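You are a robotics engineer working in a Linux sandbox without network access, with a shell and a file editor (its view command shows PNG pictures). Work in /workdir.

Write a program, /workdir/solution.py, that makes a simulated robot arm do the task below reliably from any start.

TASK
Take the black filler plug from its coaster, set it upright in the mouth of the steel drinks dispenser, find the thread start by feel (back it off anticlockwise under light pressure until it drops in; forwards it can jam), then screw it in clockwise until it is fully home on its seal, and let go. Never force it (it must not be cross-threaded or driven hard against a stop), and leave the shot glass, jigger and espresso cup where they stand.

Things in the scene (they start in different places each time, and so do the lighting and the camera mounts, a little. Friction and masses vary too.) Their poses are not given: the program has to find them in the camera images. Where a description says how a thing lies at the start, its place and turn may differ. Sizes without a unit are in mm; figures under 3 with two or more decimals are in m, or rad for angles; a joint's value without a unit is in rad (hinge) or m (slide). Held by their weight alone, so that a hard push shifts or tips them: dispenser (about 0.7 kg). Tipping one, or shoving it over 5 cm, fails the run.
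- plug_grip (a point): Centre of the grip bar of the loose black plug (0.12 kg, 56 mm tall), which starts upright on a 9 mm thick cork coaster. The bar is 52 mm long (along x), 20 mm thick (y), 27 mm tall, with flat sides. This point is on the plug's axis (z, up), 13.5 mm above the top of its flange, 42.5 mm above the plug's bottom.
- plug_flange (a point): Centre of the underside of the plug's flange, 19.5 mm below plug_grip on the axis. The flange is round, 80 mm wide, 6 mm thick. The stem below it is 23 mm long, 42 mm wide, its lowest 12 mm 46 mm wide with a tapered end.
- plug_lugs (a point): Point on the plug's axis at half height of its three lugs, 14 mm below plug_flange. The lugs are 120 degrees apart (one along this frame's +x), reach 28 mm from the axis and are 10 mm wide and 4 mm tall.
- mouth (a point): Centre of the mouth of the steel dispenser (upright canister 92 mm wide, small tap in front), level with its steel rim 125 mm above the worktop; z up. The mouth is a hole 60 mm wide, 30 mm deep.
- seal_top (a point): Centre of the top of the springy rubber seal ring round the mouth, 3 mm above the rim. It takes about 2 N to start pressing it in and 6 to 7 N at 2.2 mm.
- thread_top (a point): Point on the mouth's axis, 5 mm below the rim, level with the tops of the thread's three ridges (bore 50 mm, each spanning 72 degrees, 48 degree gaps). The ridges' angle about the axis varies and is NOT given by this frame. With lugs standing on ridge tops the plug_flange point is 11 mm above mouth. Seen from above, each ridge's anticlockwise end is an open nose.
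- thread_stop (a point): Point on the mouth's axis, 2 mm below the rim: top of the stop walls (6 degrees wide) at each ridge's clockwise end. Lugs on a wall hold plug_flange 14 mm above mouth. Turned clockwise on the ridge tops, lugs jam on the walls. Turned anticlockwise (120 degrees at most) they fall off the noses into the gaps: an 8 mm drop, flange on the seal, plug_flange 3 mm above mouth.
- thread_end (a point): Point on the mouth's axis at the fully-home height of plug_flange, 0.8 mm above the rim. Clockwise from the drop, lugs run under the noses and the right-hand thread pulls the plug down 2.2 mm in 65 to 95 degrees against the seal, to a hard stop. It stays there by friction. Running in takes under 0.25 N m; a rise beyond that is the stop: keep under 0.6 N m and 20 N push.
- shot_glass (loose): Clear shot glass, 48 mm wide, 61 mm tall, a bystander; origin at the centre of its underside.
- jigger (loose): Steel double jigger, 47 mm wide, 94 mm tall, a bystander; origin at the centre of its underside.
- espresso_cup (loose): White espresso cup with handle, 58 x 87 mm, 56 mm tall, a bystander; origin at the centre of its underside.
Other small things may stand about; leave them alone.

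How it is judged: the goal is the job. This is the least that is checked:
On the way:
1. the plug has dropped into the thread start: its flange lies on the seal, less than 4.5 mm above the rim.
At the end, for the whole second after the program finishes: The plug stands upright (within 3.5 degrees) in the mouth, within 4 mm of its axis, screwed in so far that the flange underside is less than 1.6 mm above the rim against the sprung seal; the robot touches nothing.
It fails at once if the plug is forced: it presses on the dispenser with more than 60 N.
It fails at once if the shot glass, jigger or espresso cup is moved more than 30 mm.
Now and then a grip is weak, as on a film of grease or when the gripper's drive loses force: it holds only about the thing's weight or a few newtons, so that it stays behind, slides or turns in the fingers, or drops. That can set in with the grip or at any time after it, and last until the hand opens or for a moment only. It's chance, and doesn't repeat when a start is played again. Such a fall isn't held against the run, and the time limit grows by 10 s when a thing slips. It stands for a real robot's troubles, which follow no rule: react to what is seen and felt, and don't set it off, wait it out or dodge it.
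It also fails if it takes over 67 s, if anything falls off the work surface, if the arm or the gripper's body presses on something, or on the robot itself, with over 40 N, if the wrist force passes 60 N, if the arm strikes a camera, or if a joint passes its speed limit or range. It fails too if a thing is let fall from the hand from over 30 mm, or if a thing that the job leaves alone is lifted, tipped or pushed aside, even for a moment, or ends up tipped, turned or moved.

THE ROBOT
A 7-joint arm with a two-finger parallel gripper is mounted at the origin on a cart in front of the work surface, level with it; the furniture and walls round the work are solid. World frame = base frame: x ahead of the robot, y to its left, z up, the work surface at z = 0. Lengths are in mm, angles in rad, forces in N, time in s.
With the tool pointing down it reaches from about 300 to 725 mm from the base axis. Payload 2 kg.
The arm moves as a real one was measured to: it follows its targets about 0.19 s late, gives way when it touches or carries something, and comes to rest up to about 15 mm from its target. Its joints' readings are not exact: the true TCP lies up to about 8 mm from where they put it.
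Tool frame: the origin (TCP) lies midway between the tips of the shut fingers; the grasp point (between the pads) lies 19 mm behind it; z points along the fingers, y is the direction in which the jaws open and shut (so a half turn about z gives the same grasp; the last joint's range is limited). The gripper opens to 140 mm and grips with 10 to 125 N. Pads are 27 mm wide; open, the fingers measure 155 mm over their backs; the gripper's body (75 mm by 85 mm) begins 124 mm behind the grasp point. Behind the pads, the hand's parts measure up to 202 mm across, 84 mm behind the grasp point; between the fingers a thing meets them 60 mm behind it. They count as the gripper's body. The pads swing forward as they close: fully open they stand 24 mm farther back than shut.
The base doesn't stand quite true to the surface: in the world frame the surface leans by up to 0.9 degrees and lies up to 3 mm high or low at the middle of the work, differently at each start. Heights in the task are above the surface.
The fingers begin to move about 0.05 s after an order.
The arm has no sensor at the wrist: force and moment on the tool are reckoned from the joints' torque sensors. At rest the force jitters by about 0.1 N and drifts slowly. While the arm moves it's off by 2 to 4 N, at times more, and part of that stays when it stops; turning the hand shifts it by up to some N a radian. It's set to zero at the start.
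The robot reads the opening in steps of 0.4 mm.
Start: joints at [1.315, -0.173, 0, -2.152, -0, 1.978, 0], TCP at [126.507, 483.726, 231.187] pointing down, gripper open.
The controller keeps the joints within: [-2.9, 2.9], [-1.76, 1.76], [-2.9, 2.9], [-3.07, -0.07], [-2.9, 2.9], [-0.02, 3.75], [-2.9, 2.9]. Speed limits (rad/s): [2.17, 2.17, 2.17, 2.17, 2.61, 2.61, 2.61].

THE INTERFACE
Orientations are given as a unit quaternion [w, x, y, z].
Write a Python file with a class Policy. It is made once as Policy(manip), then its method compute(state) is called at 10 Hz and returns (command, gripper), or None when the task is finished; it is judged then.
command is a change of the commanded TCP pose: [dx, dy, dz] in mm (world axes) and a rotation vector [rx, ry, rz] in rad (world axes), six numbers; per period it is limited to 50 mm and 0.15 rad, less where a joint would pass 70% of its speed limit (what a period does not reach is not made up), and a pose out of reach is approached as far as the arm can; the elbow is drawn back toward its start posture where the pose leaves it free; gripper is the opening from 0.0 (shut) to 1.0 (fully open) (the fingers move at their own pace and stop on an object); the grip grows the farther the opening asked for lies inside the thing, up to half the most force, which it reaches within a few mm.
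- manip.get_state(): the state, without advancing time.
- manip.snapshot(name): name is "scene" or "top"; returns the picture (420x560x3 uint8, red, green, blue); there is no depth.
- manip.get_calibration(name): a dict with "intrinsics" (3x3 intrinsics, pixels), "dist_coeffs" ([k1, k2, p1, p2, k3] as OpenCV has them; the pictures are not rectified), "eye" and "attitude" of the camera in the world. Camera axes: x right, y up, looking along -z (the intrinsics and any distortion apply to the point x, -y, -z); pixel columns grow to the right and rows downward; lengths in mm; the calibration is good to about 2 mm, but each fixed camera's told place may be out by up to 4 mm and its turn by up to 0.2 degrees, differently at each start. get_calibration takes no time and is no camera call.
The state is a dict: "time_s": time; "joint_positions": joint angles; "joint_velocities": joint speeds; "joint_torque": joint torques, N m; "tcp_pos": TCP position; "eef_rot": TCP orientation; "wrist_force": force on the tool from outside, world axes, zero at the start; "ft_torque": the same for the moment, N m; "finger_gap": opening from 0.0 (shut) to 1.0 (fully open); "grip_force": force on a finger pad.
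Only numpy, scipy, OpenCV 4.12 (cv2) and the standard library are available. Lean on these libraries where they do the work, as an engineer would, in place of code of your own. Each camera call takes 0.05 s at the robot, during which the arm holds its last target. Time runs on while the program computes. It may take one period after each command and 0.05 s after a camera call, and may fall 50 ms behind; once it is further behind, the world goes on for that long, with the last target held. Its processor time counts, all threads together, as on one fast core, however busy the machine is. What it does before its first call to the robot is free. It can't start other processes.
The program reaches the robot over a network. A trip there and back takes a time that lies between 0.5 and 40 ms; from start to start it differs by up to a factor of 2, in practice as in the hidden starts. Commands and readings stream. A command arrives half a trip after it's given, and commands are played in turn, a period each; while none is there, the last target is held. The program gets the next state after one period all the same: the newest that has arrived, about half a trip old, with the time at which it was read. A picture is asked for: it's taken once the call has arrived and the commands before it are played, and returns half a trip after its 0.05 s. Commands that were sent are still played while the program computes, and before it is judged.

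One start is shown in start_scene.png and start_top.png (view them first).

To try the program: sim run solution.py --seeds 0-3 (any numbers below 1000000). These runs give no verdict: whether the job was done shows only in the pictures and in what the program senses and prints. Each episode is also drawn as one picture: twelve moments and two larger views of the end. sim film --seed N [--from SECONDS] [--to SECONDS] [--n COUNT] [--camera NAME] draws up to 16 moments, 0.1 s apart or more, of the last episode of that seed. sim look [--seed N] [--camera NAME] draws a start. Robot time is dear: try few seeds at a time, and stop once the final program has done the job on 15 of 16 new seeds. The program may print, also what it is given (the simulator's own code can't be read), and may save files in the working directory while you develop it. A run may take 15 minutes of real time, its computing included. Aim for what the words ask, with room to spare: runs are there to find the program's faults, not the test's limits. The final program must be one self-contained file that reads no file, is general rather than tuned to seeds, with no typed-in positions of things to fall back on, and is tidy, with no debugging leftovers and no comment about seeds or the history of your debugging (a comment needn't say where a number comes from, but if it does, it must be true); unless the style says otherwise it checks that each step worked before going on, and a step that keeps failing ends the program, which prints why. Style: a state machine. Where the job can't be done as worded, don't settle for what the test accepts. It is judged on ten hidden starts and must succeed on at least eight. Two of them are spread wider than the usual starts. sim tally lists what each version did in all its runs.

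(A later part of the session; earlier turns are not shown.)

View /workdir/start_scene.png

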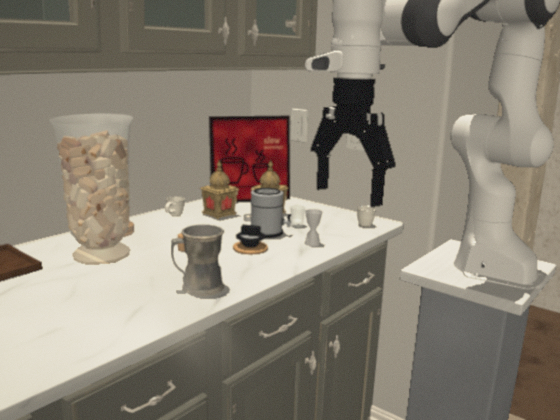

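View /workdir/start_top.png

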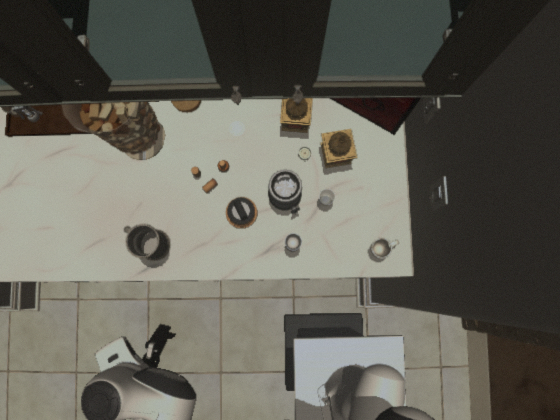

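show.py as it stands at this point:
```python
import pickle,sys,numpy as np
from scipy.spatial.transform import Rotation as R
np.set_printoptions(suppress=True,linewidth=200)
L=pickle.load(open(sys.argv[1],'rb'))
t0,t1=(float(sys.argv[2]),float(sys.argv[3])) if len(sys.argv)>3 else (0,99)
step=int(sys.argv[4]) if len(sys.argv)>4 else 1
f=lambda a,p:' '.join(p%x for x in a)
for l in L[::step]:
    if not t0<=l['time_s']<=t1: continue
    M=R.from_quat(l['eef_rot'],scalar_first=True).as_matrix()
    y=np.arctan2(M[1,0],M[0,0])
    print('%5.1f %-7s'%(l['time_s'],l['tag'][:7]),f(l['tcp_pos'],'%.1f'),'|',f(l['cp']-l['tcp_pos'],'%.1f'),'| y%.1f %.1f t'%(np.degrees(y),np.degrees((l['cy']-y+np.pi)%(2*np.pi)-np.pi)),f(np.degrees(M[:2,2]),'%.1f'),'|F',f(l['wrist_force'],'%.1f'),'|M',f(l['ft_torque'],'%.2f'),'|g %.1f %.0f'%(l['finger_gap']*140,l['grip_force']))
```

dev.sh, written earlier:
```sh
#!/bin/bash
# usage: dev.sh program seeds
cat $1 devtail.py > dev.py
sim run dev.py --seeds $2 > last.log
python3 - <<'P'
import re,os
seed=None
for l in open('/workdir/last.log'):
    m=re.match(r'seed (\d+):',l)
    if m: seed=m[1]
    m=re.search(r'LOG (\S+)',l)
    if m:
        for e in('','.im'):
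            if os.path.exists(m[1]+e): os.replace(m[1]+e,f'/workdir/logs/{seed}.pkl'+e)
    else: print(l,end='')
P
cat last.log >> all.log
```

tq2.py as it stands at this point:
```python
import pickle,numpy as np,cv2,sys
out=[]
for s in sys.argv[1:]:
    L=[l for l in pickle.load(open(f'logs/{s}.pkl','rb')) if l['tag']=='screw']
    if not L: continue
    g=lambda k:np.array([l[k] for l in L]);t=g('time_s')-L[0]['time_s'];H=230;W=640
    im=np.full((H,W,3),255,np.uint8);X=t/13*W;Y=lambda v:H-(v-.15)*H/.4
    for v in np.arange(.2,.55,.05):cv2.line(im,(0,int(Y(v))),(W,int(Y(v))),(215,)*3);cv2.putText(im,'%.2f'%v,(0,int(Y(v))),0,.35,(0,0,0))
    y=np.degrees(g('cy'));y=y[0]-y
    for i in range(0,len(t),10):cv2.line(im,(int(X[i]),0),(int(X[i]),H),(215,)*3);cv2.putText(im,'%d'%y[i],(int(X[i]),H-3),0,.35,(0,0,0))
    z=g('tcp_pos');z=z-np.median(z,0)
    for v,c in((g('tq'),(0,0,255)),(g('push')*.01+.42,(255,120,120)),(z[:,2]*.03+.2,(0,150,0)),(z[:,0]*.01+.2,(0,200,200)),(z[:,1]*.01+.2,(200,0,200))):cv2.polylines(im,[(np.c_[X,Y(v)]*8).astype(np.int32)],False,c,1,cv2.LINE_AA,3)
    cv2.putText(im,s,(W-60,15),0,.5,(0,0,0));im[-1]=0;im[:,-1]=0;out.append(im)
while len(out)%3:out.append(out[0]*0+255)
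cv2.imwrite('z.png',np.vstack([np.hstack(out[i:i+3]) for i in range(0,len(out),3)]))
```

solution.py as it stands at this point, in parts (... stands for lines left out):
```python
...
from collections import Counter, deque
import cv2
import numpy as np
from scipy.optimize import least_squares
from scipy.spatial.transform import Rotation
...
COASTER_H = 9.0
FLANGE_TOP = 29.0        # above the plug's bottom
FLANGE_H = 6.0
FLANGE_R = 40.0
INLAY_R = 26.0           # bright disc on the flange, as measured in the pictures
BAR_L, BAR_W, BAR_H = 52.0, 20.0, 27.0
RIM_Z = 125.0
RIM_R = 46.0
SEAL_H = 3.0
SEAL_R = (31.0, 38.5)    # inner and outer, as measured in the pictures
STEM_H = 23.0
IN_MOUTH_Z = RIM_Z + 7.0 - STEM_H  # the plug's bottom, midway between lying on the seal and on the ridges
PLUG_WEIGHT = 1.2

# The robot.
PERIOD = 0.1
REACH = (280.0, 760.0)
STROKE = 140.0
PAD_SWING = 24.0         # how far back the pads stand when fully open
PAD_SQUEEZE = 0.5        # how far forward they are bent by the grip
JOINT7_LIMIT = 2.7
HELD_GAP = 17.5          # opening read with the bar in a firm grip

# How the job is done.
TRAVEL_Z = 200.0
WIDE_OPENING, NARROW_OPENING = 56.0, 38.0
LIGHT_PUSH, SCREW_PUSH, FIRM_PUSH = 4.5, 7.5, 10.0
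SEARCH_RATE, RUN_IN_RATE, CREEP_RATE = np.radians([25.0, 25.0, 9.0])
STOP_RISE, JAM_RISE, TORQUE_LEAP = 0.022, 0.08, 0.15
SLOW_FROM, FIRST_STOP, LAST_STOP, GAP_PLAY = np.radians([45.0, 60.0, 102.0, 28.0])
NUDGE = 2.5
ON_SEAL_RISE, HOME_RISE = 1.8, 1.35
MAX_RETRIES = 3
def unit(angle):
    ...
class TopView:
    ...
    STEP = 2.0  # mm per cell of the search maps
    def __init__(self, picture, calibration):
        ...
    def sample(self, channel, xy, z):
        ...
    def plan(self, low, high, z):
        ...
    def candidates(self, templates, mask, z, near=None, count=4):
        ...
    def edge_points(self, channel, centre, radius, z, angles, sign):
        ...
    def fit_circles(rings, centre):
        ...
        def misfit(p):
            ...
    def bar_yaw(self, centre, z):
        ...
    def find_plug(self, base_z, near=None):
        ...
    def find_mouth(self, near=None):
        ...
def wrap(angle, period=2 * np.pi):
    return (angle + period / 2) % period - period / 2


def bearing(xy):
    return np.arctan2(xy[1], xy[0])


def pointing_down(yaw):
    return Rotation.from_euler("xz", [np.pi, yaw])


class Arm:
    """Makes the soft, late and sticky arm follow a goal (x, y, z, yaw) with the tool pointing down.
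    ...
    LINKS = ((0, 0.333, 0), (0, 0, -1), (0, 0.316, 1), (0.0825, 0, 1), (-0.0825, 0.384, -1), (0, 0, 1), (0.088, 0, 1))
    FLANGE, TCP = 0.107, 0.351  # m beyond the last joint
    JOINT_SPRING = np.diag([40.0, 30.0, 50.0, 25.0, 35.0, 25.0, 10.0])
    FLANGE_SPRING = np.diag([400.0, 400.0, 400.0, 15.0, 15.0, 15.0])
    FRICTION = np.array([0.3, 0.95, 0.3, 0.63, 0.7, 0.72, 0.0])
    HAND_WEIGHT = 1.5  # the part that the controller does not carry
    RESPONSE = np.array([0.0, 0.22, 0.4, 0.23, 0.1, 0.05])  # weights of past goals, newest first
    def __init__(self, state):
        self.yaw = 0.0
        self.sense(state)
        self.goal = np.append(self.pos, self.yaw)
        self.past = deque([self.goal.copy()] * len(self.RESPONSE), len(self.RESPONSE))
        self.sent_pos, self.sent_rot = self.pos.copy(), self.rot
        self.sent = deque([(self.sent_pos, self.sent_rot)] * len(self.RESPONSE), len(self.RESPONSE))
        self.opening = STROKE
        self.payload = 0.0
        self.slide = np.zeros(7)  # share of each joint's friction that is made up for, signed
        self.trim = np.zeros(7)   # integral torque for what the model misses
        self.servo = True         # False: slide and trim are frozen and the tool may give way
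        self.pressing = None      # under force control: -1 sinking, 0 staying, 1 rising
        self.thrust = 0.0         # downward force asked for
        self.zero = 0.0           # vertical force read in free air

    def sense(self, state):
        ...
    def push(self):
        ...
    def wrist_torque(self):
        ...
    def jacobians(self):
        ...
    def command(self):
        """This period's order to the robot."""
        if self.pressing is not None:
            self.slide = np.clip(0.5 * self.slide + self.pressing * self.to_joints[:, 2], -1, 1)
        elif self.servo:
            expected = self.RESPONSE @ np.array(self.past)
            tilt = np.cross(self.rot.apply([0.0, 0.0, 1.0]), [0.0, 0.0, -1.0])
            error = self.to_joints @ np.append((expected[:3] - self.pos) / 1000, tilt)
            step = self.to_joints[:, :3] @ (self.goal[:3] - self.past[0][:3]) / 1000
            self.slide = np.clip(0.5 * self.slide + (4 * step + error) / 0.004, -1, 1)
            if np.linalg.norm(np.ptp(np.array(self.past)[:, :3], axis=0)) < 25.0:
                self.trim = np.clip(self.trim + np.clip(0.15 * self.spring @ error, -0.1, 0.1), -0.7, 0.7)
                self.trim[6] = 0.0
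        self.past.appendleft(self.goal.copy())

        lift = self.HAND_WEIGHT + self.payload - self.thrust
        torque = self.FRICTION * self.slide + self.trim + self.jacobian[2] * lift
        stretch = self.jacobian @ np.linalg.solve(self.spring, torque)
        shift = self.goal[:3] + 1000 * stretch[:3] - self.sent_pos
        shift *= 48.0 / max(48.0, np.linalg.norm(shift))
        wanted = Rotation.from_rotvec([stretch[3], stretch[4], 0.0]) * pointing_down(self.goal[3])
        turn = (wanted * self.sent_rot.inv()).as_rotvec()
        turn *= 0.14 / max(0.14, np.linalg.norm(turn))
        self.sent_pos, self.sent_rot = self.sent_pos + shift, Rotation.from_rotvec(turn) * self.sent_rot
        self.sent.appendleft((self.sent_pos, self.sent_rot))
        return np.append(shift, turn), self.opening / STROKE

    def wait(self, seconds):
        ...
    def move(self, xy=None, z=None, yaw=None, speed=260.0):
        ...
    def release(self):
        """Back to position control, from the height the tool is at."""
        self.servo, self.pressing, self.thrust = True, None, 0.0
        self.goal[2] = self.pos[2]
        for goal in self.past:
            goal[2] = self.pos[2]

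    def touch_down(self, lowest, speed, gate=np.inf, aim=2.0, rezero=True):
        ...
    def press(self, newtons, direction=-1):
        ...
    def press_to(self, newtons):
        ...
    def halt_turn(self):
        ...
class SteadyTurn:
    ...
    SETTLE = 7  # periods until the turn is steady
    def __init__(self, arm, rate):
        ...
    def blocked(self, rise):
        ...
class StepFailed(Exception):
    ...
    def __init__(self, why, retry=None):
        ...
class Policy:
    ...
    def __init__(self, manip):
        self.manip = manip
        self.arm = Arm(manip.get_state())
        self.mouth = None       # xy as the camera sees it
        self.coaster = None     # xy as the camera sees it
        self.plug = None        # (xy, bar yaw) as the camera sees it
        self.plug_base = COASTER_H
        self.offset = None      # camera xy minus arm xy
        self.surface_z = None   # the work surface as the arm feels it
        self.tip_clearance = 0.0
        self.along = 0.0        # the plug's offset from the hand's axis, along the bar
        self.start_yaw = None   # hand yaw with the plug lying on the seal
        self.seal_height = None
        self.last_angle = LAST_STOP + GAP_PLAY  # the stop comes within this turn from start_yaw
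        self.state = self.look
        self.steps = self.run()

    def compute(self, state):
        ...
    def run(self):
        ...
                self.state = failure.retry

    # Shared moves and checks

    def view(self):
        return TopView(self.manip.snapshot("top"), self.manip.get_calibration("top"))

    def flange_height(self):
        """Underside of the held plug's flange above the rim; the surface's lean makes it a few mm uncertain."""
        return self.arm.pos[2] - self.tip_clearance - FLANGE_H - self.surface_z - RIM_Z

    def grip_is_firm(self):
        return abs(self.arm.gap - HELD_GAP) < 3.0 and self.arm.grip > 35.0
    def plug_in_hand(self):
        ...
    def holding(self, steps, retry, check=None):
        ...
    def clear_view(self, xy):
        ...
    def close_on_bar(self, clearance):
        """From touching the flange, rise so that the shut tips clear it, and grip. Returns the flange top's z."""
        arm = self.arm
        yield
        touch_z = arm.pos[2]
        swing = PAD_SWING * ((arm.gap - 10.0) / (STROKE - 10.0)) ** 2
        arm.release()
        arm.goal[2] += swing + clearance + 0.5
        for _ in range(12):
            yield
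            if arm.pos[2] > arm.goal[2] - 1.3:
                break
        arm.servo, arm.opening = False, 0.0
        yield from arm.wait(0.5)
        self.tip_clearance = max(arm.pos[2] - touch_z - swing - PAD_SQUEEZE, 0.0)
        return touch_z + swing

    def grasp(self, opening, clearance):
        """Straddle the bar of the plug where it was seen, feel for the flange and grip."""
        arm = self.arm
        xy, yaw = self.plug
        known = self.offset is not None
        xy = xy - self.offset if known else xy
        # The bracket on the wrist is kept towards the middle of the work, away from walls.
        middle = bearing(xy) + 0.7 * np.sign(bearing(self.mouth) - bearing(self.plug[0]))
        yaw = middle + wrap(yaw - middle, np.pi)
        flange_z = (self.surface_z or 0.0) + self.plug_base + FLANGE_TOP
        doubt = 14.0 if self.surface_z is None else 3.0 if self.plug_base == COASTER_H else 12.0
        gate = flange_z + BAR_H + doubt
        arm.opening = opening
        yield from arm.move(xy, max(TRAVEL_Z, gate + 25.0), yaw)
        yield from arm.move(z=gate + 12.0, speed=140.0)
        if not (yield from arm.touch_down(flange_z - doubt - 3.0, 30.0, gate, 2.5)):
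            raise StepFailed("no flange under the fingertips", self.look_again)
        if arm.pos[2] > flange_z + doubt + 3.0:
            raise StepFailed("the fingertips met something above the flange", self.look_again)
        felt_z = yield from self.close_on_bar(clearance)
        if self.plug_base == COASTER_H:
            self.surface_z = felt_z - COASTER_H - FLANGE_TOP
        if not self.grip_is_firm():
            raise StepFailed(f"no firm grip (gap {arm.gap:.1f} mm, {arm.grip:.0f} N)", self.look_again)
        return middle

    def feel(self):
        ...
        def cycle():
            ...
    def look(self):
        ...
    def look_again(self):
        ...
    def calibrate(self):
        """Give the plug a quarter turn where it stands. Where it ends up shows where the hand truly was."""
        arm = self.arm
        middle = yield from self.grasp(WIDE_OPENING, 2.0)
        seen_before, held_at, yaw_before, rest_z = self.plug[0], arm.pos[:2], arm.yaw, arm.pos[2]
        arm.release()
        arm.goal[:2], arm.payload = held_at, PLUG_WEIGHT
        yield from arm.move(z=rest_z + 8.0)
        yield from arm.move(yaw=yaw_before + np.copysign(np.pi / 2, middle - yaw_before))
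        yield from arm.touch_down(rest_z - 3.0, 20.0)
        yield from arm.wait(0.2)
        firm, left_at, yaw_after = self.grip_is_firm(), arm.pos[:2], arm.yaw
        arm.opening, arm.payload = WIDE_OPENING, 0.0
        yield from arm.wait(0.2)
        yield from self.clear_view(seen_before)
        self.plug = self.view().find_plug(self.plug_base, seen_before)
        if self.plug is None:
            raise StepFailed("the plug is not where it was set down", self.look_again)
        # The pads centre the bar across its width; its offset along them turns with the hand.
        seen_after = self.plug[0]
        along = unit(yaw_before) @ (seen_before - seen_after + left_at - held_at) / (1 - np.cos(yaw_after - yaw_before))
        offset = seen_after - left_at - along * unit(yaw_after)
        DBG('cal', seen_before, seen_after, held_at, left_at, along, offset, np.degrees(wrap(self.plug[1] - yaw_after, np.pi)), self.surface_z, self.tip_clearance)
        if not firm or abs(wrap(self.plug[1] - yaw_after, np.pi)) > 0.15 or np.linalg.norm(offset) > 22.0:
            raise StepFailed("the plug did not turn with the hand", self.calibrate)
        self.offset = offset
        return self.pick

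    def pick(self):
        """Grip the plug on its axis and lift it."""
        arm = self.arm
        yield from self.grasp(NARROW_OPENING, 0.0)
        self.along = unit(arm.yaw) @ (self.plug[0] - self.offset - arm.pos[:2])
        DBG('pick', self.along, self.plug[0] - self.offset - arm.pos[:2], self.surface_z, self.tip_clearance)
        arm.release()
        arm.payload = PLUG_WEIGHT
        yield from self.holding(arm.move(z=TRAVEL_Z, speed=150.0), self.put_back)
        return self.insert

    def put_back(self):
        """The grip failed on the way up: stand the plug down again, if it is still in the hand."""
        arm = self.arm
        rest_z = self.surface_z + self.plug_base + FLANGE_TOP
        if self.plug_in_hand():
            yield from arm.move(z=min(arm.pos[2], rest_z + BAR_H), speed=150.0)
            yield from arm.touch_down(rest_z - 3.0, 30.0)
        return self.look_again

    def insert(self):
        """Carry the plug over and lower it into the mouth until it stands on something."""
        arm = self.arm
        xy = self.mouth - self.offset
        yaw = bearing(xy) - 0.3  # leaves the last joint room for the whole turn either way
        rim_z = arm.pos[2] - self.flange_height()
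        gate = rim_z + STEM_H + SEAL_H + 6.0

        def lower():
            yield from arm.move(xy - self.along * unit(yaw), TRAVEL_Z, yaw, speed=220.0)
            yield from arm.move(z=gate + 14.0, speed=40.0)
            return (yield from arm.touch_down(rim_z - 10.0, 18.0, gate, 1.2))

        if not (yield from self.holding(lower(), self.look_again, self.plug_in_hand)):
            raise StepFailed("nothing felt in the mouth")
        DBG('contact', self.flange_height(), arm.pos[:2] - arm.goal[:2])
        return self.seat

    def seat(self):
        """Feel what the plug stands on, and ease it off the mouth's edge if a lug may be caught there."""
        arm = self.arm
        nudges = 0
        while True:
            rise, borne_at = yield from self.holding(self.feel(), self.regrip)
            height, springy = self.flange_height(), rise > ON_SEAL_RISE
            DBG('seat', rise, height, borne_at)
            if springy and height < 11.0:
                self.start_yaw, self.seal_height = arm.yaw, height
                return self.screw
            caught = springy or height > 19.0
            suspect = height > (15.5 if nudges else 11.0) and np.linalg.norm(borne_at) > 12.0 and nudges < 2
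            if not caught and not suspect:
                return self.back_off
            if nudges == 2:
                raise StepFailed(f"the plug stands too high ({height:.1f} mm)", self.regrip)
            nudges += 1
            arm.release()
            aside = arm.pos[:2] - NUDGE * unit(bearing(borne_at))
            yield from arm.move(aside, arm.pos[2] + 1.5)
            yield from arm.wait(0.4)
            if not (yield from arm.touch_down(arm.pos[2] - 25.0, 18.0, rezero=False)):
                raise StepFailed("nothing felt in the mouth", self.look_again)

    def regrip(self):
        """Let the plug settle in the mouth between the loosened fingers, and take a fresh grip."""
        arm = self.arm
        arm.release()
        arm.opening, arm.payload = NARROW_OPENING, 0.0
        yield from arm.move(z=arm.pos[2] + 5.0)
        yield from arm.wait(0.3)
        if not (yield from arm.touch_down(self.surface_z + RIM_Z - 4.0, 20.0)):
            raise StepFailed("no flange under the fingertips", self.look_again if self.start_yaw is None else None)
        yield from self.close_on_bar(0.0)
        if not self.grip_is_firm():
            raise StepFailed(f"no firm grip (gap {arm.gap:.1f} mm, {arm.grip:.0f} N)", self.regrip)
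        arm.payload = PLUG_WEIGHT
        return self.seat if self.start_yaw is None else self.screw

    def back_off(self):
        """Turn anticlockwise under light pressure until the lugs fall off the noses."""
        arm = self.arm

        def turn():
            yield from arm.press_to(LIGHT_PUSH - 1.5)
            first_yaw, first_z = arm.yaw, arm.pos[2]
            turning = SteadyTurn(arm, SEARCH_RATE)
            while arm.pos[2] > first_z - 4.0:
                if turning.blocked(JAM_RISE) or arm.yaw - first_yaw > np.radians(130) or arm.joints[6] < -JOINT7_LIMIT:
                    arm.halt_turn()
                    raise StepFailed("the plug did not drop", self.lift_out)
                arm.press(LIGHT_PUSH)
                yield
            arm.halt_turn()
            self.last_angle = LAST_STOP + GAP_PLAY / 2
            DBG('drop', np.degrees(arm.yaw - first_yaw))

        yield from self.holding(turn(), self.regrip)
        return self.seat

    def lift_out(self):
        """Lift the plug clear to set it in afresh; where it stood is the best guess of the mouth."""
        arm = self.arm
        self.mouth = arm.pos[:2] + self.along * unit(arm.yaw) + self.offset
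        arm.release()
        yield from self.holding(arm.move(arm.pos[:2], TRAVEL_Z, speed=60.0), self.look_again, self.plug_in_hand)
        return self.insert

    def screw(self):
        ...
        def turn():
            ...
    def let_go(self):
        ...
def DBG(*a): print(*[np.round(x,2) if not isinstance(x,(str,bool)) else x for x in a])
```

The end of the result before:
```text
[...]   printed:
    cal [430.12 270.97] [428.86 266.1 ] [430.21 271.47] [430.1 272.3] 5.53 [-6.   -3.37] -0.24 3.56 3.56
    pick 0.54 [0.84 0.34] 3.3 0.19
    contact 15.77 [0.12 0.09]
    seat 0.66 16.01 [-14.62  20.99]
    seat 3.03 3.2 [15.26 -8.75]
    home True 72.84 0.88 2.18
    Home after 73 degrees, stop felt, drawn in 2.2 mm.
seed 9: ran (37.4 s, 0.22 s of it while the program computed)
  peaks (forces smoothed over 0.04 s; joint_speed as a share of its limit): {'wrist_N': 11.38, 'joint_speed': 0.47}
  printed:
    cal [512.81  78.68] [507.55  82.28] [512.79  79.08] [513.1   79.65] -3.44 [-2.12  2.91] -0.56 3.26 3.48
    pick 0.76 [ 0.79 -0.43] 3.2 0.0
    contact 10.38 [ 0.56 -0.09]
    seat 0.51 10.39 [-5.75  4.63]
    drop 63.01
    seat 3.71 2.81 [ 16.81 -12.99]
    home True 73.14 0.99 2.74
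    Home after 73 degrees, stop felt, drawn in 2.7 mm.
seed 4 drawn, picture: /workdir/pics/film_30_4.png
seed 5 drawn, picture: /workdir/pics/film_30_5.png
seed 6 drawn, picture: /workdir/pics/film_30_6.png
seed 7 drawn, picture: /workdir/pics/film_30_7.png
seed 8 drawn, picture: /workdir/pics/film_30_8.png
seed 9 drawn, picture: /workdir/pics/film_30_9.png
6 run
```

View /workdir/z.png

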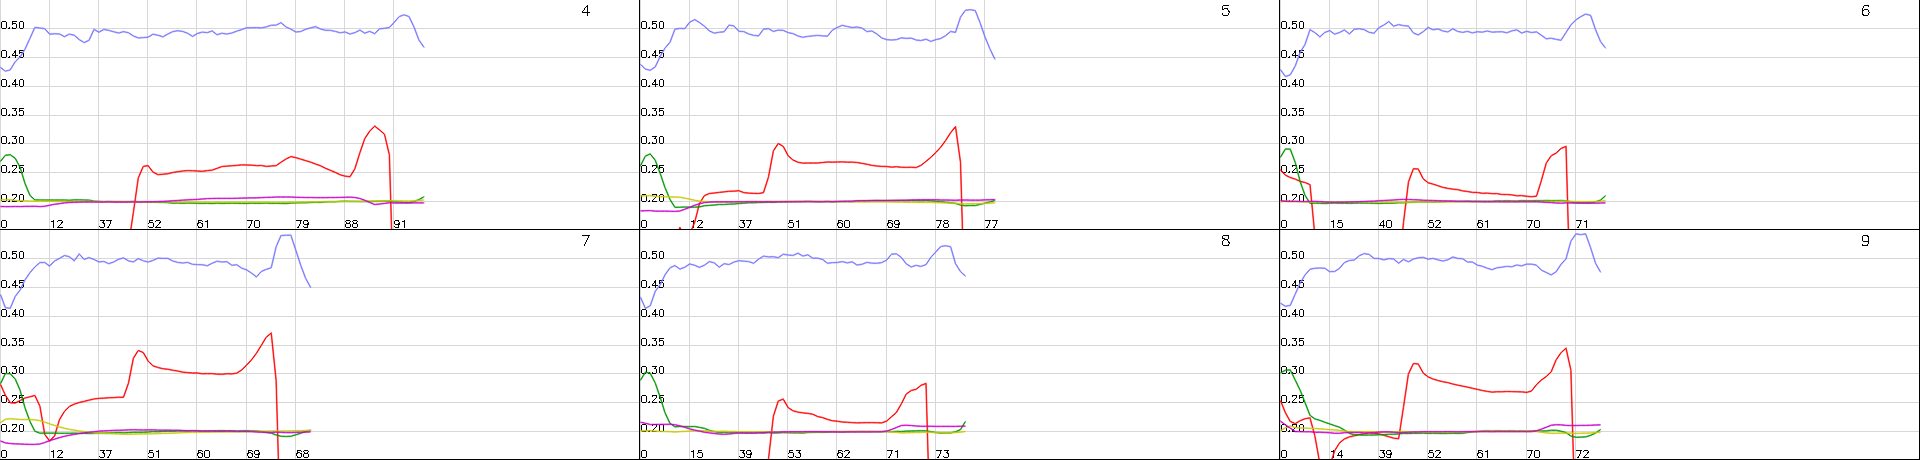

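```bash
cd /workdir; python3 show.py logs/6.pkl 15.3 17.2; python3 show.py logs/5.pkl 26 27.6;python3 show.py logs/8.pkl 14.5 16.8; cat > offs.py <<'E'
import re,numpy as np
np.set_printoptions(suppress=True,precision=1)
D={}
for l in open('all.log'):
    m=re.match(r'seed (\d+):',l)
    if m:s=int(m[1])
    if l.strip().startswith('cal [') :
        v=[float(x) for x in re.findall(r'-?\d+\.?\d*',l)];D[s]=v
A=[]
for s,v in D.items():
    p=np.array(v[2:4]);d=np.array(v[9:11]);u=p/np.linalg.norm(p);A.append([*p,*d,d@u,u[0]*d[1]-u[1]*d[0],v[12],np.linalg.norm(p)]);print(s,np.array(A[-1]))
print(np.mean(A,0),np.std(A,0))
E
python3 offs.py
```

```text
 15.4 pick    486.5 312.2 51.7 | 2.3 5.3 -11.4 | y51.5 0.5 t 0.0 -0.0 |F 1.5 -1.0 1.5 |M -0.44 -0.24 0.21 |g 38.2 0
 15.5 pick    486.5 312.2 48.8 | 2.3 5.3 -11.5 | y51.5 0.5 t 0.0 -0.0 |F 1.6 -0.9 1.2 |M -0.34 -0.27 0.28 |g 38.2 0
 15.6 pick    486.5 312.2 45.8 | 2.2 5.3 -11.5 | y51.5 0.5 t 0.0 -0.0 |F 1.3 -0.9 1.4 |M -0.37 -0.23 0.21 |g 38.2 0
 15.7 pick    486.7 312.3 43.5 | 2.0 5.1 -12.2 | y51.5 0.5 t 0.1 -0.0 |F -1.2 -1.7 3.0 |M -0.60 0.37 0.12 |g 38.2 0
 15.8 pick    487.4 312.8 43.4 | 0.5 2.7 -5.3 | y51.5 0.5 t 0.2 0.1 |F -0.3 -1.2 4.9 |M -0.49 0.29 0.21 |g 38.2 2
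 15.9 pick    487.5 312.8 43.4 | -4.9 -1.8 8.1 | y51.5 0.5 t 0.2 0.1 |F 0.2 -1.1 5.8 |M -0.46 0.24 0.25 |g 38.2 2
 16.0 pick    487.5 312.8 43.4 | -4.5 -1.9 7.0 | y51.5 0.5 t 0.2 0.1 |F 0.3 -1.2 5.8 |M -0.43 0.21 0.27 |g 38.2 3
 16.1 pick    487.4 312.8 43.6 | -4.3 -2.0 6.5 | y51.5 0.5 t 0.2 0.1 |F 1.7 -0.3 0.5 |M -0.12 -0.22 0.22 |g 38.2 0
 16.2 pick    486.6 312.3 43.7 | -3.6 -1.5 6.3 | y51.5 0.5 t 0.0 0.0 |F 1.1 -0.1 0.8 |M -0.22 -0.19 0.22 |g 38.2 0
 16.3 pick    486.4 312.1 43.9 | -3.4 -1.3 6.2 | y51.5 0.5 t -0.0 0.0 |F 3.7 -1.5 3.6 |M -0.59 -0.88 0.25 |g 32.1 2
 16.4 pick    487.1 312.1 45.5 | -4.0 -1.4 4.5 | y51.4 0.6 t 0.0 0.0 |F 1.2 -0.1 0.5 |M -0.13 -0.15 0.13 |g 17.4 63
 16.5 pick    486.4 311.8 45.6 | -3.4 -1.0 4.5 | y51.4 0.6 t -0.0 -0.0 |F 1.2 -0.9 0.1 |M -0.26 -0.16 0.21 |g 17.4 63
 16.6 pick    486.0 311.7 45.5 | -3.0 -1.0 4.6 | y51.4 0.6 t -0.1 -0.0 |F 1.5 -0.4 -0.2 |M -0.20 -0.22 0.23 |g 17.4 63
 16.7 look_ag 485.9 311.8 45.5 | -2.9 -1.0 4.6 | y51.4 0.6 t -0.1 -0.1 |F 1.5 -0.5 -0.5 |M -0.18 -0.23 0.26 |g 19.3 17
 16.8 look_ag 485.8 311.9 45.5 | -2.8 -1.1 4.6 | y51.5 0.5 t -0.1 -0.1 |F 1.7 -0.8 0.8 |M -0.21 -0.25 0.27 |g 25.3 0
 16.9 look_ag 485.8 311.9 45.4 | -2.7 -1.1 4.6 | y51.5 0.5 t -0.1 -0.0 |F 1.5 -0.8 0.9 |M -0.21 -0.21 0.21 |g 49.9 0
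 17.0 look_ag 485.8 311.9 45.5 | -0.8 -2.4 13.5 | y51.5 0.5 t -0.1 -0.0 |F 1.4 -0.8 0.5 |M -0.23 -0.21 0.23 |g 55.9 0
 17.1 look_ag 485.8 311.9 45.5 | -0.2 -3.2 31.1 | y51.5 0.5 t -0.1 -0.0 |F 1.6 -0.8 0.4 |M -0.23 -0.21 0.25 |g 55.9 0
 17.2 look_ag 485.9 312.0 46.2 | -0.2 -3.2 55.2 | y51.5 0.5 t -0.2 -0.0 |F 1.3 -0.7 -0.4 |M -0.21 -0.18 0.21 |g 55.9 0
 26.1 pick    574.6 -16.3 39.1 | 5.2 -3.6 -11.9 | y71.4 0.6 t 0.0 0.2 |F 0.7 -0.3 0.7 |M -0.25 -0.14 0.15 |g 38.2 0
 26.2 pick    575.1 -16.3 36.9 | 4.5 -3.8 -12.7 | y71.4 0.6 t 0.1 0.2 |F -0.4 -1.2 5.0 |M -0.39 0.18 0.28 |g 38.2 2
 26.3 pick    575.4 -16.3 36.9 | 2.7 -2.8 -5.7 | y71.4 0.6 t 0.1 0.2 |F -0.8 -1.0 6.1 |M -0.39 0.37 0.23 |g 38.2 3
 26.4 pick    575.4 -16.3 36.8 | -4.4 -5.2 7.8 | y71.4 0.6 t 0.1 0.3 |F -1.2 -0.9 7.7 |M -0.35 0.56 0.24 |g 38.2 4
 26.5 pick    575.4 -16.3 36.9 | -4.0 -5.5 6.5 | y71.4 0.6 t 0.1 0.3 |F -1.0 -1.2 7.1 |M -0.45 0.51 0.24 |g 38.2 3
 26.6 pick    575.4 -16.5 37.1 | -3.9 -5.4 5.9 | y71.5 0.5 t 0.2 0.2 |F 1.0 -0.4 1.5 |M -0.21 -0.21 0.23 |g 38.2 0
 26.7 pick    574.8 -17.3 37.3 | -3.3 -4.7 5.6 | y71.8 0.2 t 0.1 -0.0 |F 1.0 -0.6 0.4 |M -0.26 -0.25 0.19 |g 38.2 0
 26.8 pick    574.4 -17.8 37.2 | -2.9 -4.2 5.7 | y72.0 -0.0 t -0.0 -0.2 |F 1.6 -0.5 2.8 |M -0.25 -0.70 0.06 |g 35.5 2
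 26.9 pick    575.2 -18.2 38.7 | -3.6 -3.8 4.3 | y72.1 -0.1 t 0.0 -0.2 |F 0.6 -0.0 0.6 |M -0.05 -0.03 0.00 |g 17.4 63
 27.0 pick    574.7 -18.4 38.9 | -3.1 -3.7 4.1 | y72.1 -0.1 t -0.0 -0.2 |F 0.3 -0.0 -0.7 |M -0.03 -0.11 0.03 |g 17.4 63
 27.1 pick    574.2 -18.4 38.7 | -2.6 -3.6 4.2 | y72.2 -0.2 t -0.1 -0.2 |F 1.0 -0.1 -0.9 |M -0.10 -0.25 0.09 |g 17.4 63
 27.2 look_ag 574.1 -18.5 38.7 | -2.5 -3.6 4.3 | y72.2 -0.2 t -0.1 -0.2 |F 0.9 -0.2 -0.9 |M -0.08 -0.29 0.08 |g 19.3 14
 27.3 look_ag 574.0 -18.5 38.6 | -2.4 -3.5 4.3 | y72.2 -0.2 t -0.1 -0.2 |F 0.8 -0.0 -0.1 |M -0.11 -0.26 0.10 |g 21.9 0
 27.4 look_ag 574.0 -18.5 38.6 | -2.4 -3.5 4.3 | y72.2 -0.2 t -0.1 -0.2 |F 1.0 -0.1 0.4 |M -0.08 -0.26 0.08 |g 46.1 0
 27.5 look_ag 574.0 -18.5 38.6 | -1.4 -1.1 12.1 | y72.2 -0.2 t -0.2 -0.2 |F 0.8 -0.2 0.0 |M -0.09 -0.25 0.07 |g 55.9 0
 27.6 look_ag 574.0 -18.5 38.6 | -1.4 -3.2 27.0 | y72.2 -0.2 t -0.2 -0.2 |F 1.0 -0.1 -0.1 |M -0.06 -0.26 0.06 |g 55.9 0
 14.5 pick    434.8 269.6 51.7 | 3.0 5.5 -11.4 | y-31.5 0.5 t 0.1 -0.1 |F 1.1 10.5 -0.2 |M 0.09 0.07 -0.44 |g 38.2 0
 14.6 pick    434.8 269.7 48.7 | 3.1 5.3 -11.5 | y-31.5 0.5 t 0.0 -0.1 |F 1.4 10.7 -0.5 |M 0.06 0.08 -0.46 |g 38.2 0
 14.7 pick    434.7 269.7 45.7 | 3.2 5.2 -11.5 | y-31.5 0.5 t 0.0 -0.1 |F 1.1 9.9 -0.3 |M 0.06 0.08 -0.42 |g 38.2 0
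 14.8 pick    434.7 269.7 42.7 | 3.2 5.2 -11.5 | y-31.5 0.5 t 0.0 -0.0 |F 0.8 9.7 -0.6 |M 0.04 0.10 -0.39 |g 38.2 0
 14.9 pick    435.0 269.8 40.2 | 2.8 5.0 -12.0 | y-31.5 0.5 t 0.1 -0.0 |F -3.6 7.2 9.9 |M -0.98 1.37 -0.44 |g 38.2 6
 15.0 pick    435.7 270.3 40.2 | 0.9 2.9 -5.0 | y-31.5 0.5 t 0.2 0.1 |F -1.5 9.1 5.7 |M -0.37 0.60 -0.37 |g 38.2 3
 15.1 pick    435.7 270.3 40.2 | -3.7 -1.4 8.6 | y-31.5 0.5 t 0.2 0.1 |F -1.6 8.9 6.4 |M -0.38 0.64 -0.35 |g 38.2 4
 15.2 pick    435.7 270.3 40.2 | -3.5 -1.4 7.3 | y-31.5 0.5 t 0.2 0.1 |F -1.4 9.5 4.8 |M -0.26 0.52 -0.36 |g 38.2 3
 15.3 pick    435.6 270.2 40.4 | -3.3 -1.5 6.8 | y-31.5 0.5 t 0.2 0.1 |F 0.1 10.0 -0.8 |M 0.03 0.08 -0.34 |g 38.2 0
 15.4 pick    434.8 269.6 40.7 | -2.4 -0.8 6.5 | y-31.5 0.5 t 0.0 0.0 |F 0.6 10.2 -1.2 |M -0.03 0.05 -0.39 |g 38.2 0
 15.5 pick    434.5 269.3 40.8 | -2.1 -0.5 6.4 | y-31.5 0.5 t -0.0 -0.0 |F 0.2 10.1 -1.0 |M 0.00 0.07 -0.37 |g 32.1 0
 15.6 pick    435.0 269.8 42.2 | -2.6 -1.1 5.0 | y-31.5 0.5 t -0.0 0.0 |F 0.9 10.5 -1.8 |M 0.02 -0.09 -0.38 |g 17.4 62
 15.7 pick    434.4 269.5 42.1 | -2.0 -0.7 5.0 | y-31.5 0.5 t -0.1 -0.0 |F 0.6 10.3 -2.7 |M -0.06 0.03 -0.39 |g 17.4 62
 15.8 pick    434.1 269.2 42.0 | -1.7 -0.5 5.1 | y-31.5 0.5 t -0.2 -0.0 |F 0.6 10.4 -2.7 |M -0.03 0.05 -0.42 |g 17.4 62
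 15.9 pick    434.0 269.1 42.0 | 1.5 -1.5 13.2 | y-31.5 0.5 t -0.2 -0.0 |F 0.6 10.3 -2.3 |M -0.02 0.03 -0.40 |g 17.4 62
 16.0 pick    434.0 269.1 42.0 | 1.7 -1.6 23.3 | y-31.5 0.5 t -0.2 -0.0 |F 1.0 10.4 -2.6 |M -0.01 0.03 -0.43 |g 17.4 62
 16.1 pick    434.0 269.2 42.3 | 1.8 -1.6 38.2 | y-31.5 0.5 t -0.2 -0.0 |F 0.4 10.1 -3.2 |M -0.05 0.05 -0.41 |g 17.4 62
 16.2 pick    434.2 269.3 45.3 | 1.7 -1.9 53.9 | y-31.5 0.5 t -0.3 -0.1 |F -0.1 9.4 -3.6 |M -0.04 0.03 -0.31 |g 17.4 62
 16.3 pick    434.6 269.9 53.4 | 1.1 -2.5 66.6 | y-31.5 0.5 t -0.4 -0.1 |F -0.3 9.3 -3.5 |M -0.03 0.03 -0.28 |g 17.4 62
 16.4 pick    435.3 270.7 67.3 | 0.3 -3.4 74.2 | y-31.5 0.5 t -0.4 -0.1 |F -0.1 10.4 -3.1 |M 0.00 0.03 -0.34 |g 17.4 62
 16.5 pick    436.1 271.4 86.2 | -0.7 -4.2 76.2 | y-31.4 0.4 t -0.4 0.0 |F 0.1 10.5 -2.5 |M 0.04 0.04 -0.37 |g 17.4 62
 16.6 pick    436.4 272.0 108.2 | -1.3 -4.8 72.8 | y-31.4 0.4 t -0.4 0.1 |F 0.9 11.8 -2.3 |M -0.02 0.01 -0.45 |g 17.4 62
 16.7 pick    436.3 272.2 131.3 | -1.4 -5.1 64.8 | y-31.3 0.3 t -0.3 0.2 |F 0.8 10.0 -1.2 |M 0.04 0.06 -0.41 |g 17.4 62
1 [481.1  23.1  -9.7   6.6  -9.3   7.    3.4 481.7]
2 [427.8 427.3  -1.5  -0.8  -1.6   0.5   5.7 604.6]
3 [431.6 -46.9  -7.1   0.7  -7.2  -0.1  -1.1 434.2]
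4 [433.9 405.4  -8.7  -2.   -7.7   4.5   7.  593.8]
5 [566.4 -12.1  -8.7   4.7  -8.8   4.5   0.  566.5]
6 [480.2 308.4  -6.3  -3.8  -7.3   0.2   6.7 570.7]
7 [505.9  50.   -5.8   3.7  -5.4   4.3   3.1 508.4]
8 [428.9 266.1  -6.   -3.4  -6.9   0.3   3.6 504.7]
9 [507.6  82.3  -2.1   2.9  -1.6   3.2   3.3 514.2]
[473.7 167.1  -6.2   1.   -6.2   2.7   3.5 531. ] [ 45.1 174.4   2.7   3.5   2.7   2.4   2.6  53.2]
```

```bash
cd /workdir; cat > offs2.py <<'E'
exec(open('offs.py').read().split('A=[]')[0])
import pickle,sys
exec(open('solution.py').read())
E=[]
for s,v in D.items():
    try: L=pickle.load(open(f'logs/{s}.pkl','rb'));V=TopView.__new__(TopView);V.__dict__=pickle.load(open(f'logs/{s}.pkl.im','rb'))[0]
    except Exception: continue
    m=V.find_mouth();S=[l['tcp_pos'][:2] for l in L if l['tag']=='screw']
    if not S: continue
    true=m-np.mean(S[5:40],0);p=np.array(v[2:4]);d=np.array(v[9:11])
    rot=lambda a:np.array([[np.cos(a),-np.sin(a)],[np.sin(a),np.cos(a)]]);n=np.array([-6.2,2.7])
    c=[d,rot(bearing(m)-bearing(p))@d,d+(rot(bearing(m))-rot(bearing(p)))@n]
    E.append([x-true for x in c]);print(s,p.round(),m.round(),*E[-1])
print(np.sqrt((np.array(E)**2).sum(2).mean(0)),np.mean(E,0))
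E
python3 offs2.py
```

```text
1 [481.  23.] [489. 261.] [-2.5 -1.6] [-4.3 -6.3] [-2.9 -4.5]
2 [428. 427.] [570.  88.] [ 1.1 -1.5] [ 0.9 -0.4] [0.9 2.7]
3 [432. -47.] [550. 240.] [-0.4  3.4] [ 0.2 -0.2] [-1.3  0.1]
4 [434. 405.] [532.  39.] [ 0.5 -3.1] [1.2 2.8] [0.5 1.4]
5 [566. -12.] [429. 238.] [-3.2  4.2] [-4.4 -0.8] [-3.8  0.7]
6 [480. 308.] [500.  65.] [-1.7 -4.4] [-2.7 -1.3] [-1.6 -1.4]
7 [506.  50.] [394. 395.] [-2.5  4.5] [-3.6 -0.1] [-2.4 -0.1]
8 [429. 266.] [457.  99.] [ 0.1 -3.8] [-0.6 -1.6] [ 0.2 -1.5]
9 [508.  82.] [581. 282.] [-1.  -0.6] [-1.8 -1.3] [-1.2 -2.5]
[3.8 3.6 2.9] [[-1.1 -0.3]
 [-1.7 -1. ]
 [-1.3 -0.6]]
```

```bash
cd /workdir; python3 - <<'E'
exec(open('/workdir/ed.py').read())
rep("JOINT7_LIMIT = 2.7","ARM_ERROR = (-6.2, 2.7)  # true minus reported TCP, outward and to the left: mean of measurements on this arm\nJOINT7_LIMIT = 2.7")
rep('''def pointing_down''','''def arm_error(xy):
    """The part of the arm's position error that is the same at every start; it turns with the base."""
    return ARM_ERROR[0] * unit(bearing(xy)) + ARM_ERROR[1] * unit(bearing(xy) + np.pi / 2)


def pointing_down''')
rep("self.offset = None      # camera xy minus arm xy","self.offset = None      # camera xy minus arm xy, beyond arm_error")
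rep('''    def flange_height(self):''','''    def to_arm(self, xy):
        """Where the arm must report its TCP to be over the point that the camera sees at xy."""
        return xy - arm_error(xy) - (0.0 if self.offset is None else self.offset)

    def flange_height(self):''')
rep('''        xy, yaw = self.plug
        known = self.offset is not None
        xy = xy - self.offset if known else xy
''','''        xy, yaw = self.to_arm(self.plug[0]), self.plug[1]
''')
rep("offset = seen_after - left_at - along * unit(yaw_after)","offset = seen_after - arm_error(seen_after) - left_at - along * unit(yaw_after)")
rep("along, offset, np.deg","along, offset + arm_error(seen_after), np.deg")
rep("firm, left_at, yaw_after = self.grip_is_firm(), arm.pos[:2], arm.yaw","left_at, yaw_after = arm.pos[:2], arm.yaw")
rep("if not firm or abs(wrap(self.plug[1] - yaw_after, np.pi)) > 0.15 or np.linalg.norm(offset) > 22.0:","if abs(wrap(self.plug[1] - yaw_after, np.pi)) > 0.1 or np.linalg.norm(offset) > 18.0:")
rep("xy = self.mouth - self.offset","xy = self.to_arm(self.mouth)")
rep("self.mouth = arm.pos[:2] + self.along * unit(arm.yaw) + self.offset","self.mouth = self.mouth + arm.pos[:2] + self.along * unit(arm.yaw) - self.to_arm(self.mouth)")
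rep('''        if not self.grip_is_firm():
            raise StepFailed(f"no firm grip (gap {arm.gap:.1f} mm, {arm.grip:.0f} N)", self.look_again)
        return middle
''','''        if not self.plug_in_hand():
            raise StepFailed("the fingers shut on nothing", self.look_again)
        return middle

    def fresh_grip(self, lowest):
        """Let the standing plug settle between the loosened fingers and grip it anew; False if it is gone."""
        arm = self.arm
        arm.release()
        arm.opening, arm.payload = NARROW_OPENING, 0.0
        yield from arm.move(z=arm.pos[2] + 5.0)
        yield from arm.wait(0.3)
        if not (yield from arm.touch_down(lowest, 20.0)):
            return False
        yield from self.close_on_bar(0.0)
        return self.plug_in_hand()
''')
between("    def pick(self):","    def insert(self):",'''    def pick(self):
        """Grip the plug on its axis."""
        yield from self.grasp(NARROW_OPENING, 0.0)
        return self.lift

    def lift(self):
        """Raise the plug to travel height, as long as the grip stays firm."""
        arm = self.arm
        self.along = unit(arm.yaw) @ (self.to_arm(self.plug[0]) - arm.pos[:2])
        DBG('pick', self.along, self.to_arm(self.plug[0]) - arm.pos[:2], self.surface_z, self.tip_clearance)
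        arm.release()
        arm.payload = PLUG_WEIGHT
        yield from self.holding(arm.move(z=TRAVEL_Z, speed=150.0), self.put_back)
        return self.insert

    def put_back(self):
        """The grip failed on the way up: if the plug is still in the hand, stand it down and grip it anew."""
        arm = self.arm
        rest_z = self.surface_z + self.plug_base + FLANGE_TOP
        lowest = rest_z - (3.0 if self.plug_base == COASTER_H else 12.0)

        def lower():
            yield from arm.move(z=min(arm.pos[2], rest_z + BAR_H), speed=150.0)
            yield from arm.touch_down(lowest, 30.0)

        yield from self.holding(lower(), self.look_again, self.plug_in_hand)
        if not (yield from self.fresh_grip(lowest)):
            raise StepFailed("the plug is not between the fingers", self.look_again)
        return self.lift

''')
between("    def regrip(self):","    def back_off",'''    def regrip(self):
        """Take a fresh grip of the plug in the mouth."""
        if not (yield from self.fresh_grip(self.surface_z + RIM_Z - 4.0)):
            # A plug that may be partly screwed in must not be picked up again.
            raise StepFailed("the plug is not between the fingers", self.look_again if self.start_yaw is None else None)
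        self.arm.payload = PLUG_WEIGHT
        return self.seat if self.start_yaw is None else self.screw

''')
rep("np.linalg.norm(borne_at) > 12.0","np.linalg.norm(borne_at) > 9.0");rep("if nudges == 2:","if nudges == 3:")
rep('''        self.servo = True         # False: slide and trim are frozen and the tool may give way
''','')
rep("        elif self.servo:","        else:")
rep("self.servo, self.pressing, self.thrust = True, None, 0.0","self.pressing, self.thrust = None, 0.0")
rep("arm.servo, arm.opening = False, 0.0","arm.pressing, arm.opening = 0, 0.0")
rep("# under force control: -1 sinking, 0 staying, 1 rising","# None: position control; else the tool gives way, -1 sinking, 0 staying, 1 rising")
save()
E
./dev.sh solution.py 10-17; python3 tq2.py 10 11 12 13 14 15 16 17
```

View /workdir/z.png

```text
seed 10: ran (37.68 s, 0.2 s of it while the program computed)
  peaks (forces smoothed over 0.04 s; joint_speed as a share of its limit): {'wrist_N': 11.58, 'joint_speed': 0.47}
  printed:
    cal [407.27 227.65] [411.43 230.56] [414.42 228.78] [415.04 229.15] 1.93 [-5.51  1.11] -0.84 6.01 3.81
    pick -0.62 [-0.6  -0.19] 5.78 0.43
    contact 8.48 [0.23 0.27]
    seat 0.51 8.63 [-11.16  -7.71]
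    drop 46.13
    seat 3.14 0.61 [ 26.02 -26.96]
    home True 75.03 0.88 2.37
    Home after 75 degrees, stop felt, drawn in 2.4 mm.
seed 11: ran (36.36 s, 0.21 s of it while the program computed)
  peaks (forces smoothed over 0.04 s; joint_speed as a share of its limit): {'wrist_N': 11.01, 'joint_speed': 0.46}
  printed:
    cal [439.62 300.39] [436.71 301.73] [446.92 303.04] [447.07 302.78] 3.3 [-12.81  -3.26] 0.03 0.18 3.34
    pick -0.58 [-0.3  -0.54] -0.02 0.08
    contact 13.35 [-0.17  0.21]
    seat 0.66 13.62 [ 2.2  -6.37]
    drop 33.42
    seat 3.41 6.02 [26.89 -9.45]
    home True 69.64 0.56 2.96
    Home after 70 degrees, stop felt, drawn in 3.0 mm.
seed 12: ran (40.51 s, 0.13 s of it while the program computed)
  peaks (forces smoothed over 0.04 s; joint_speed as a share of its limit): {'wrist_N': 11.84, 'joint_speed': 0.61}
  printed:
    cal [522.27 182.11] [522.05 187.6 ] [529.12 182.85] [528.45 182.82] 1.4 [-6.88  3.46] 0.94 5.4 2.65
    pick -0.48 [-0.23 -0.43] 5.24 0.0
    17.3 s, lift: grip lost or weak (gap 19.3 mm, 18 N)
    pick -0.67 [-0.31 -0.6 ] 5.24 0.0
    contact 15.2 [ 0.17 -0.3 ]
    seat 0.87 10.66 [-15.58  39.22]
    drop 67.99
    seat 3.49 2.95 [ 10.02 -18.46]
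    home True 64.95 0.63 3.1
    Home after 65 degrees, stop felt, drawn in 3.1 mm.
seed 13: ran (34.75 s, 0.2 s of it while the program computed)
  peaks (forces smoothed over 0.04 s; joint_speed as a share of its limit): {'wrist_N': 11.51, 'joint_speed': 0.47}
  printed:
    cal [545.52 151.48] [547.47 152.76] [552.71 150.77] [552.6  151.42] -1.62 [-3.73  0.52] -0.71 3.28 2.32
    pick -0.23 [-0.75 -0.78] 3.16 0.41
    contact 3.56 [-0.27 -0.13]
    seat 2.83 3.63 [0.18 1.09]
    home True 89.04 0.85 1.94
    Home after 89 degrees, stop felt, drawn in 1.9 mm.
seed 14: ran (37.49 s, 0.11 s of it while the program computed)
  peaks (forces smoothed over 0.04 s; joint_speed as a share of its limit): {'wrist_N': 12.52, 'joint_speed': 0.47}
  printed:
    cal [593.54 168.99] [584.36 179.49] [600.8  170.17] [599.12 170.86] -8.78 [-6.05  7.51] -2.6 4.86 2.5
    pick -0.45 [-0.57 -0.64] 4.58 0.17
    contact 8.77 [ 0.42 -0.2 ]
    seat 0.56 8.88 [ -6.78 -21.98]
    drop 44.24
    seat 3.37 1.28 [ 33.36 -35.78]
    home True 74.88 1.1 2.79
    Home after 75 degrees, stop felt, drawn in 2.8 mm.
seed 15: ran (39.71 s, 0.12 s of it while the program computed)
  peaks (forces smoothed over 0.04 s; joint_speed as a share of its limit): {'wrist_N': 10.5, 'joint_speed': 0.62}
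  printed:
    cal [426.17 333.53] [424.19 334.07] [432.46 336.42] [432.3  336.37] 1.85 [-8.09 -0.46] -0.33 2.71 2.69
    pick 0.54 [-0.29 -0.54] 2.48 0.09
    16.2 s, lift: grip lost or weak (gap 19.3 mm, 18 N)
    pick 0.51 [-0.41 -0.5 ] 2.48 0.0
    19.1 s, lift: grip lost or weak (gap 19.3 mm, 18 N)
    pick 0.49 [-0.41 -0.48] 2.48 0.0
    contact 0.21 [ 0.04 -0.11]
    seat 3.09 0.42 [30.13 -2.37]
    home True 79.05 0.74 2.63
    Home after 79 degrees, stop felt, drawn in 2.6 mm.
seed 16: ran (37.31 s, 0.12 s of it while the program computed)
  peaks (forces smoothed over 0.04 s; joint_speed as a share of its limit): {'wrist_N': 18.14, 'joint_speed': 0.47}
  printed:
    cal [559.94 102.77] [560.61 102.05] [566.71 101.91] [566.99 103.13] 1.94 [-8.13 -1.93] -0.59 6.89 2.5
    pick -0.95 [-0.57 -1.04] 6.82 0.07
    17.7 s, lift: grip lost or weak (gap 19.3 mm, 18 N)
    pick -1.04 [-0.94 -0.42] 6.82 0.0
    contact 14.8 [ 0.34 -0.38]
    seat 3.18 1.75 [ -3.68 -17.37]
    home True 70.88 0.66 2.17
    Home after 71 degrees, stop felt, drawn in 2.2 mm.
seed 17: ran (38.95 s, 0.28 s of it while the program computed)
  peaks (forces smoothed over 0.04 s; joint_speed as a share of its limit): {'wrist_N': 12.0, 'joint_speed': 0.47}
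  printed:
    cal [420.92 423.29] [422.14 426.21] [427.6 426.6] [428.74 426.43] 2.96 [-9.44 -1.06] 0.62 7.8 2.72
    pick -0.74 [-0.57 -0.69] 7.51 0.31
    contact 9.67 [ 0.67 -0.26]
    seat 0.8 9.85 [-5.19 16.7 ]
    drop 74.35
    seat 3.25 -0.73 [ 17.06 -46.23]
    home True 72.38 0.94 2.78
    Home after 72 degrees, stop felt, drawn in 2.8 mm.
seed 10 drawn, picture: /workdir/pics/film_38_10.png
seed 11 drawn, picture: /workdir/pics/film_38_11.png
seed 12 drawn, picture: /workdir/pics/film_38_12.png
seed 13 drawn, picture: /workdir/pics/film_38_13.png
seed 14 drawn, picture: /workdir/pics/film_38_14.png
seed 15 drawn, picture: /workdir/pics/film_38_15.png
seed 16 drawn, picture: /workdir/pics/film_38_16.png
seed 17 drawn, picture: /workdir/pics/film_38_17.png
8 run
```

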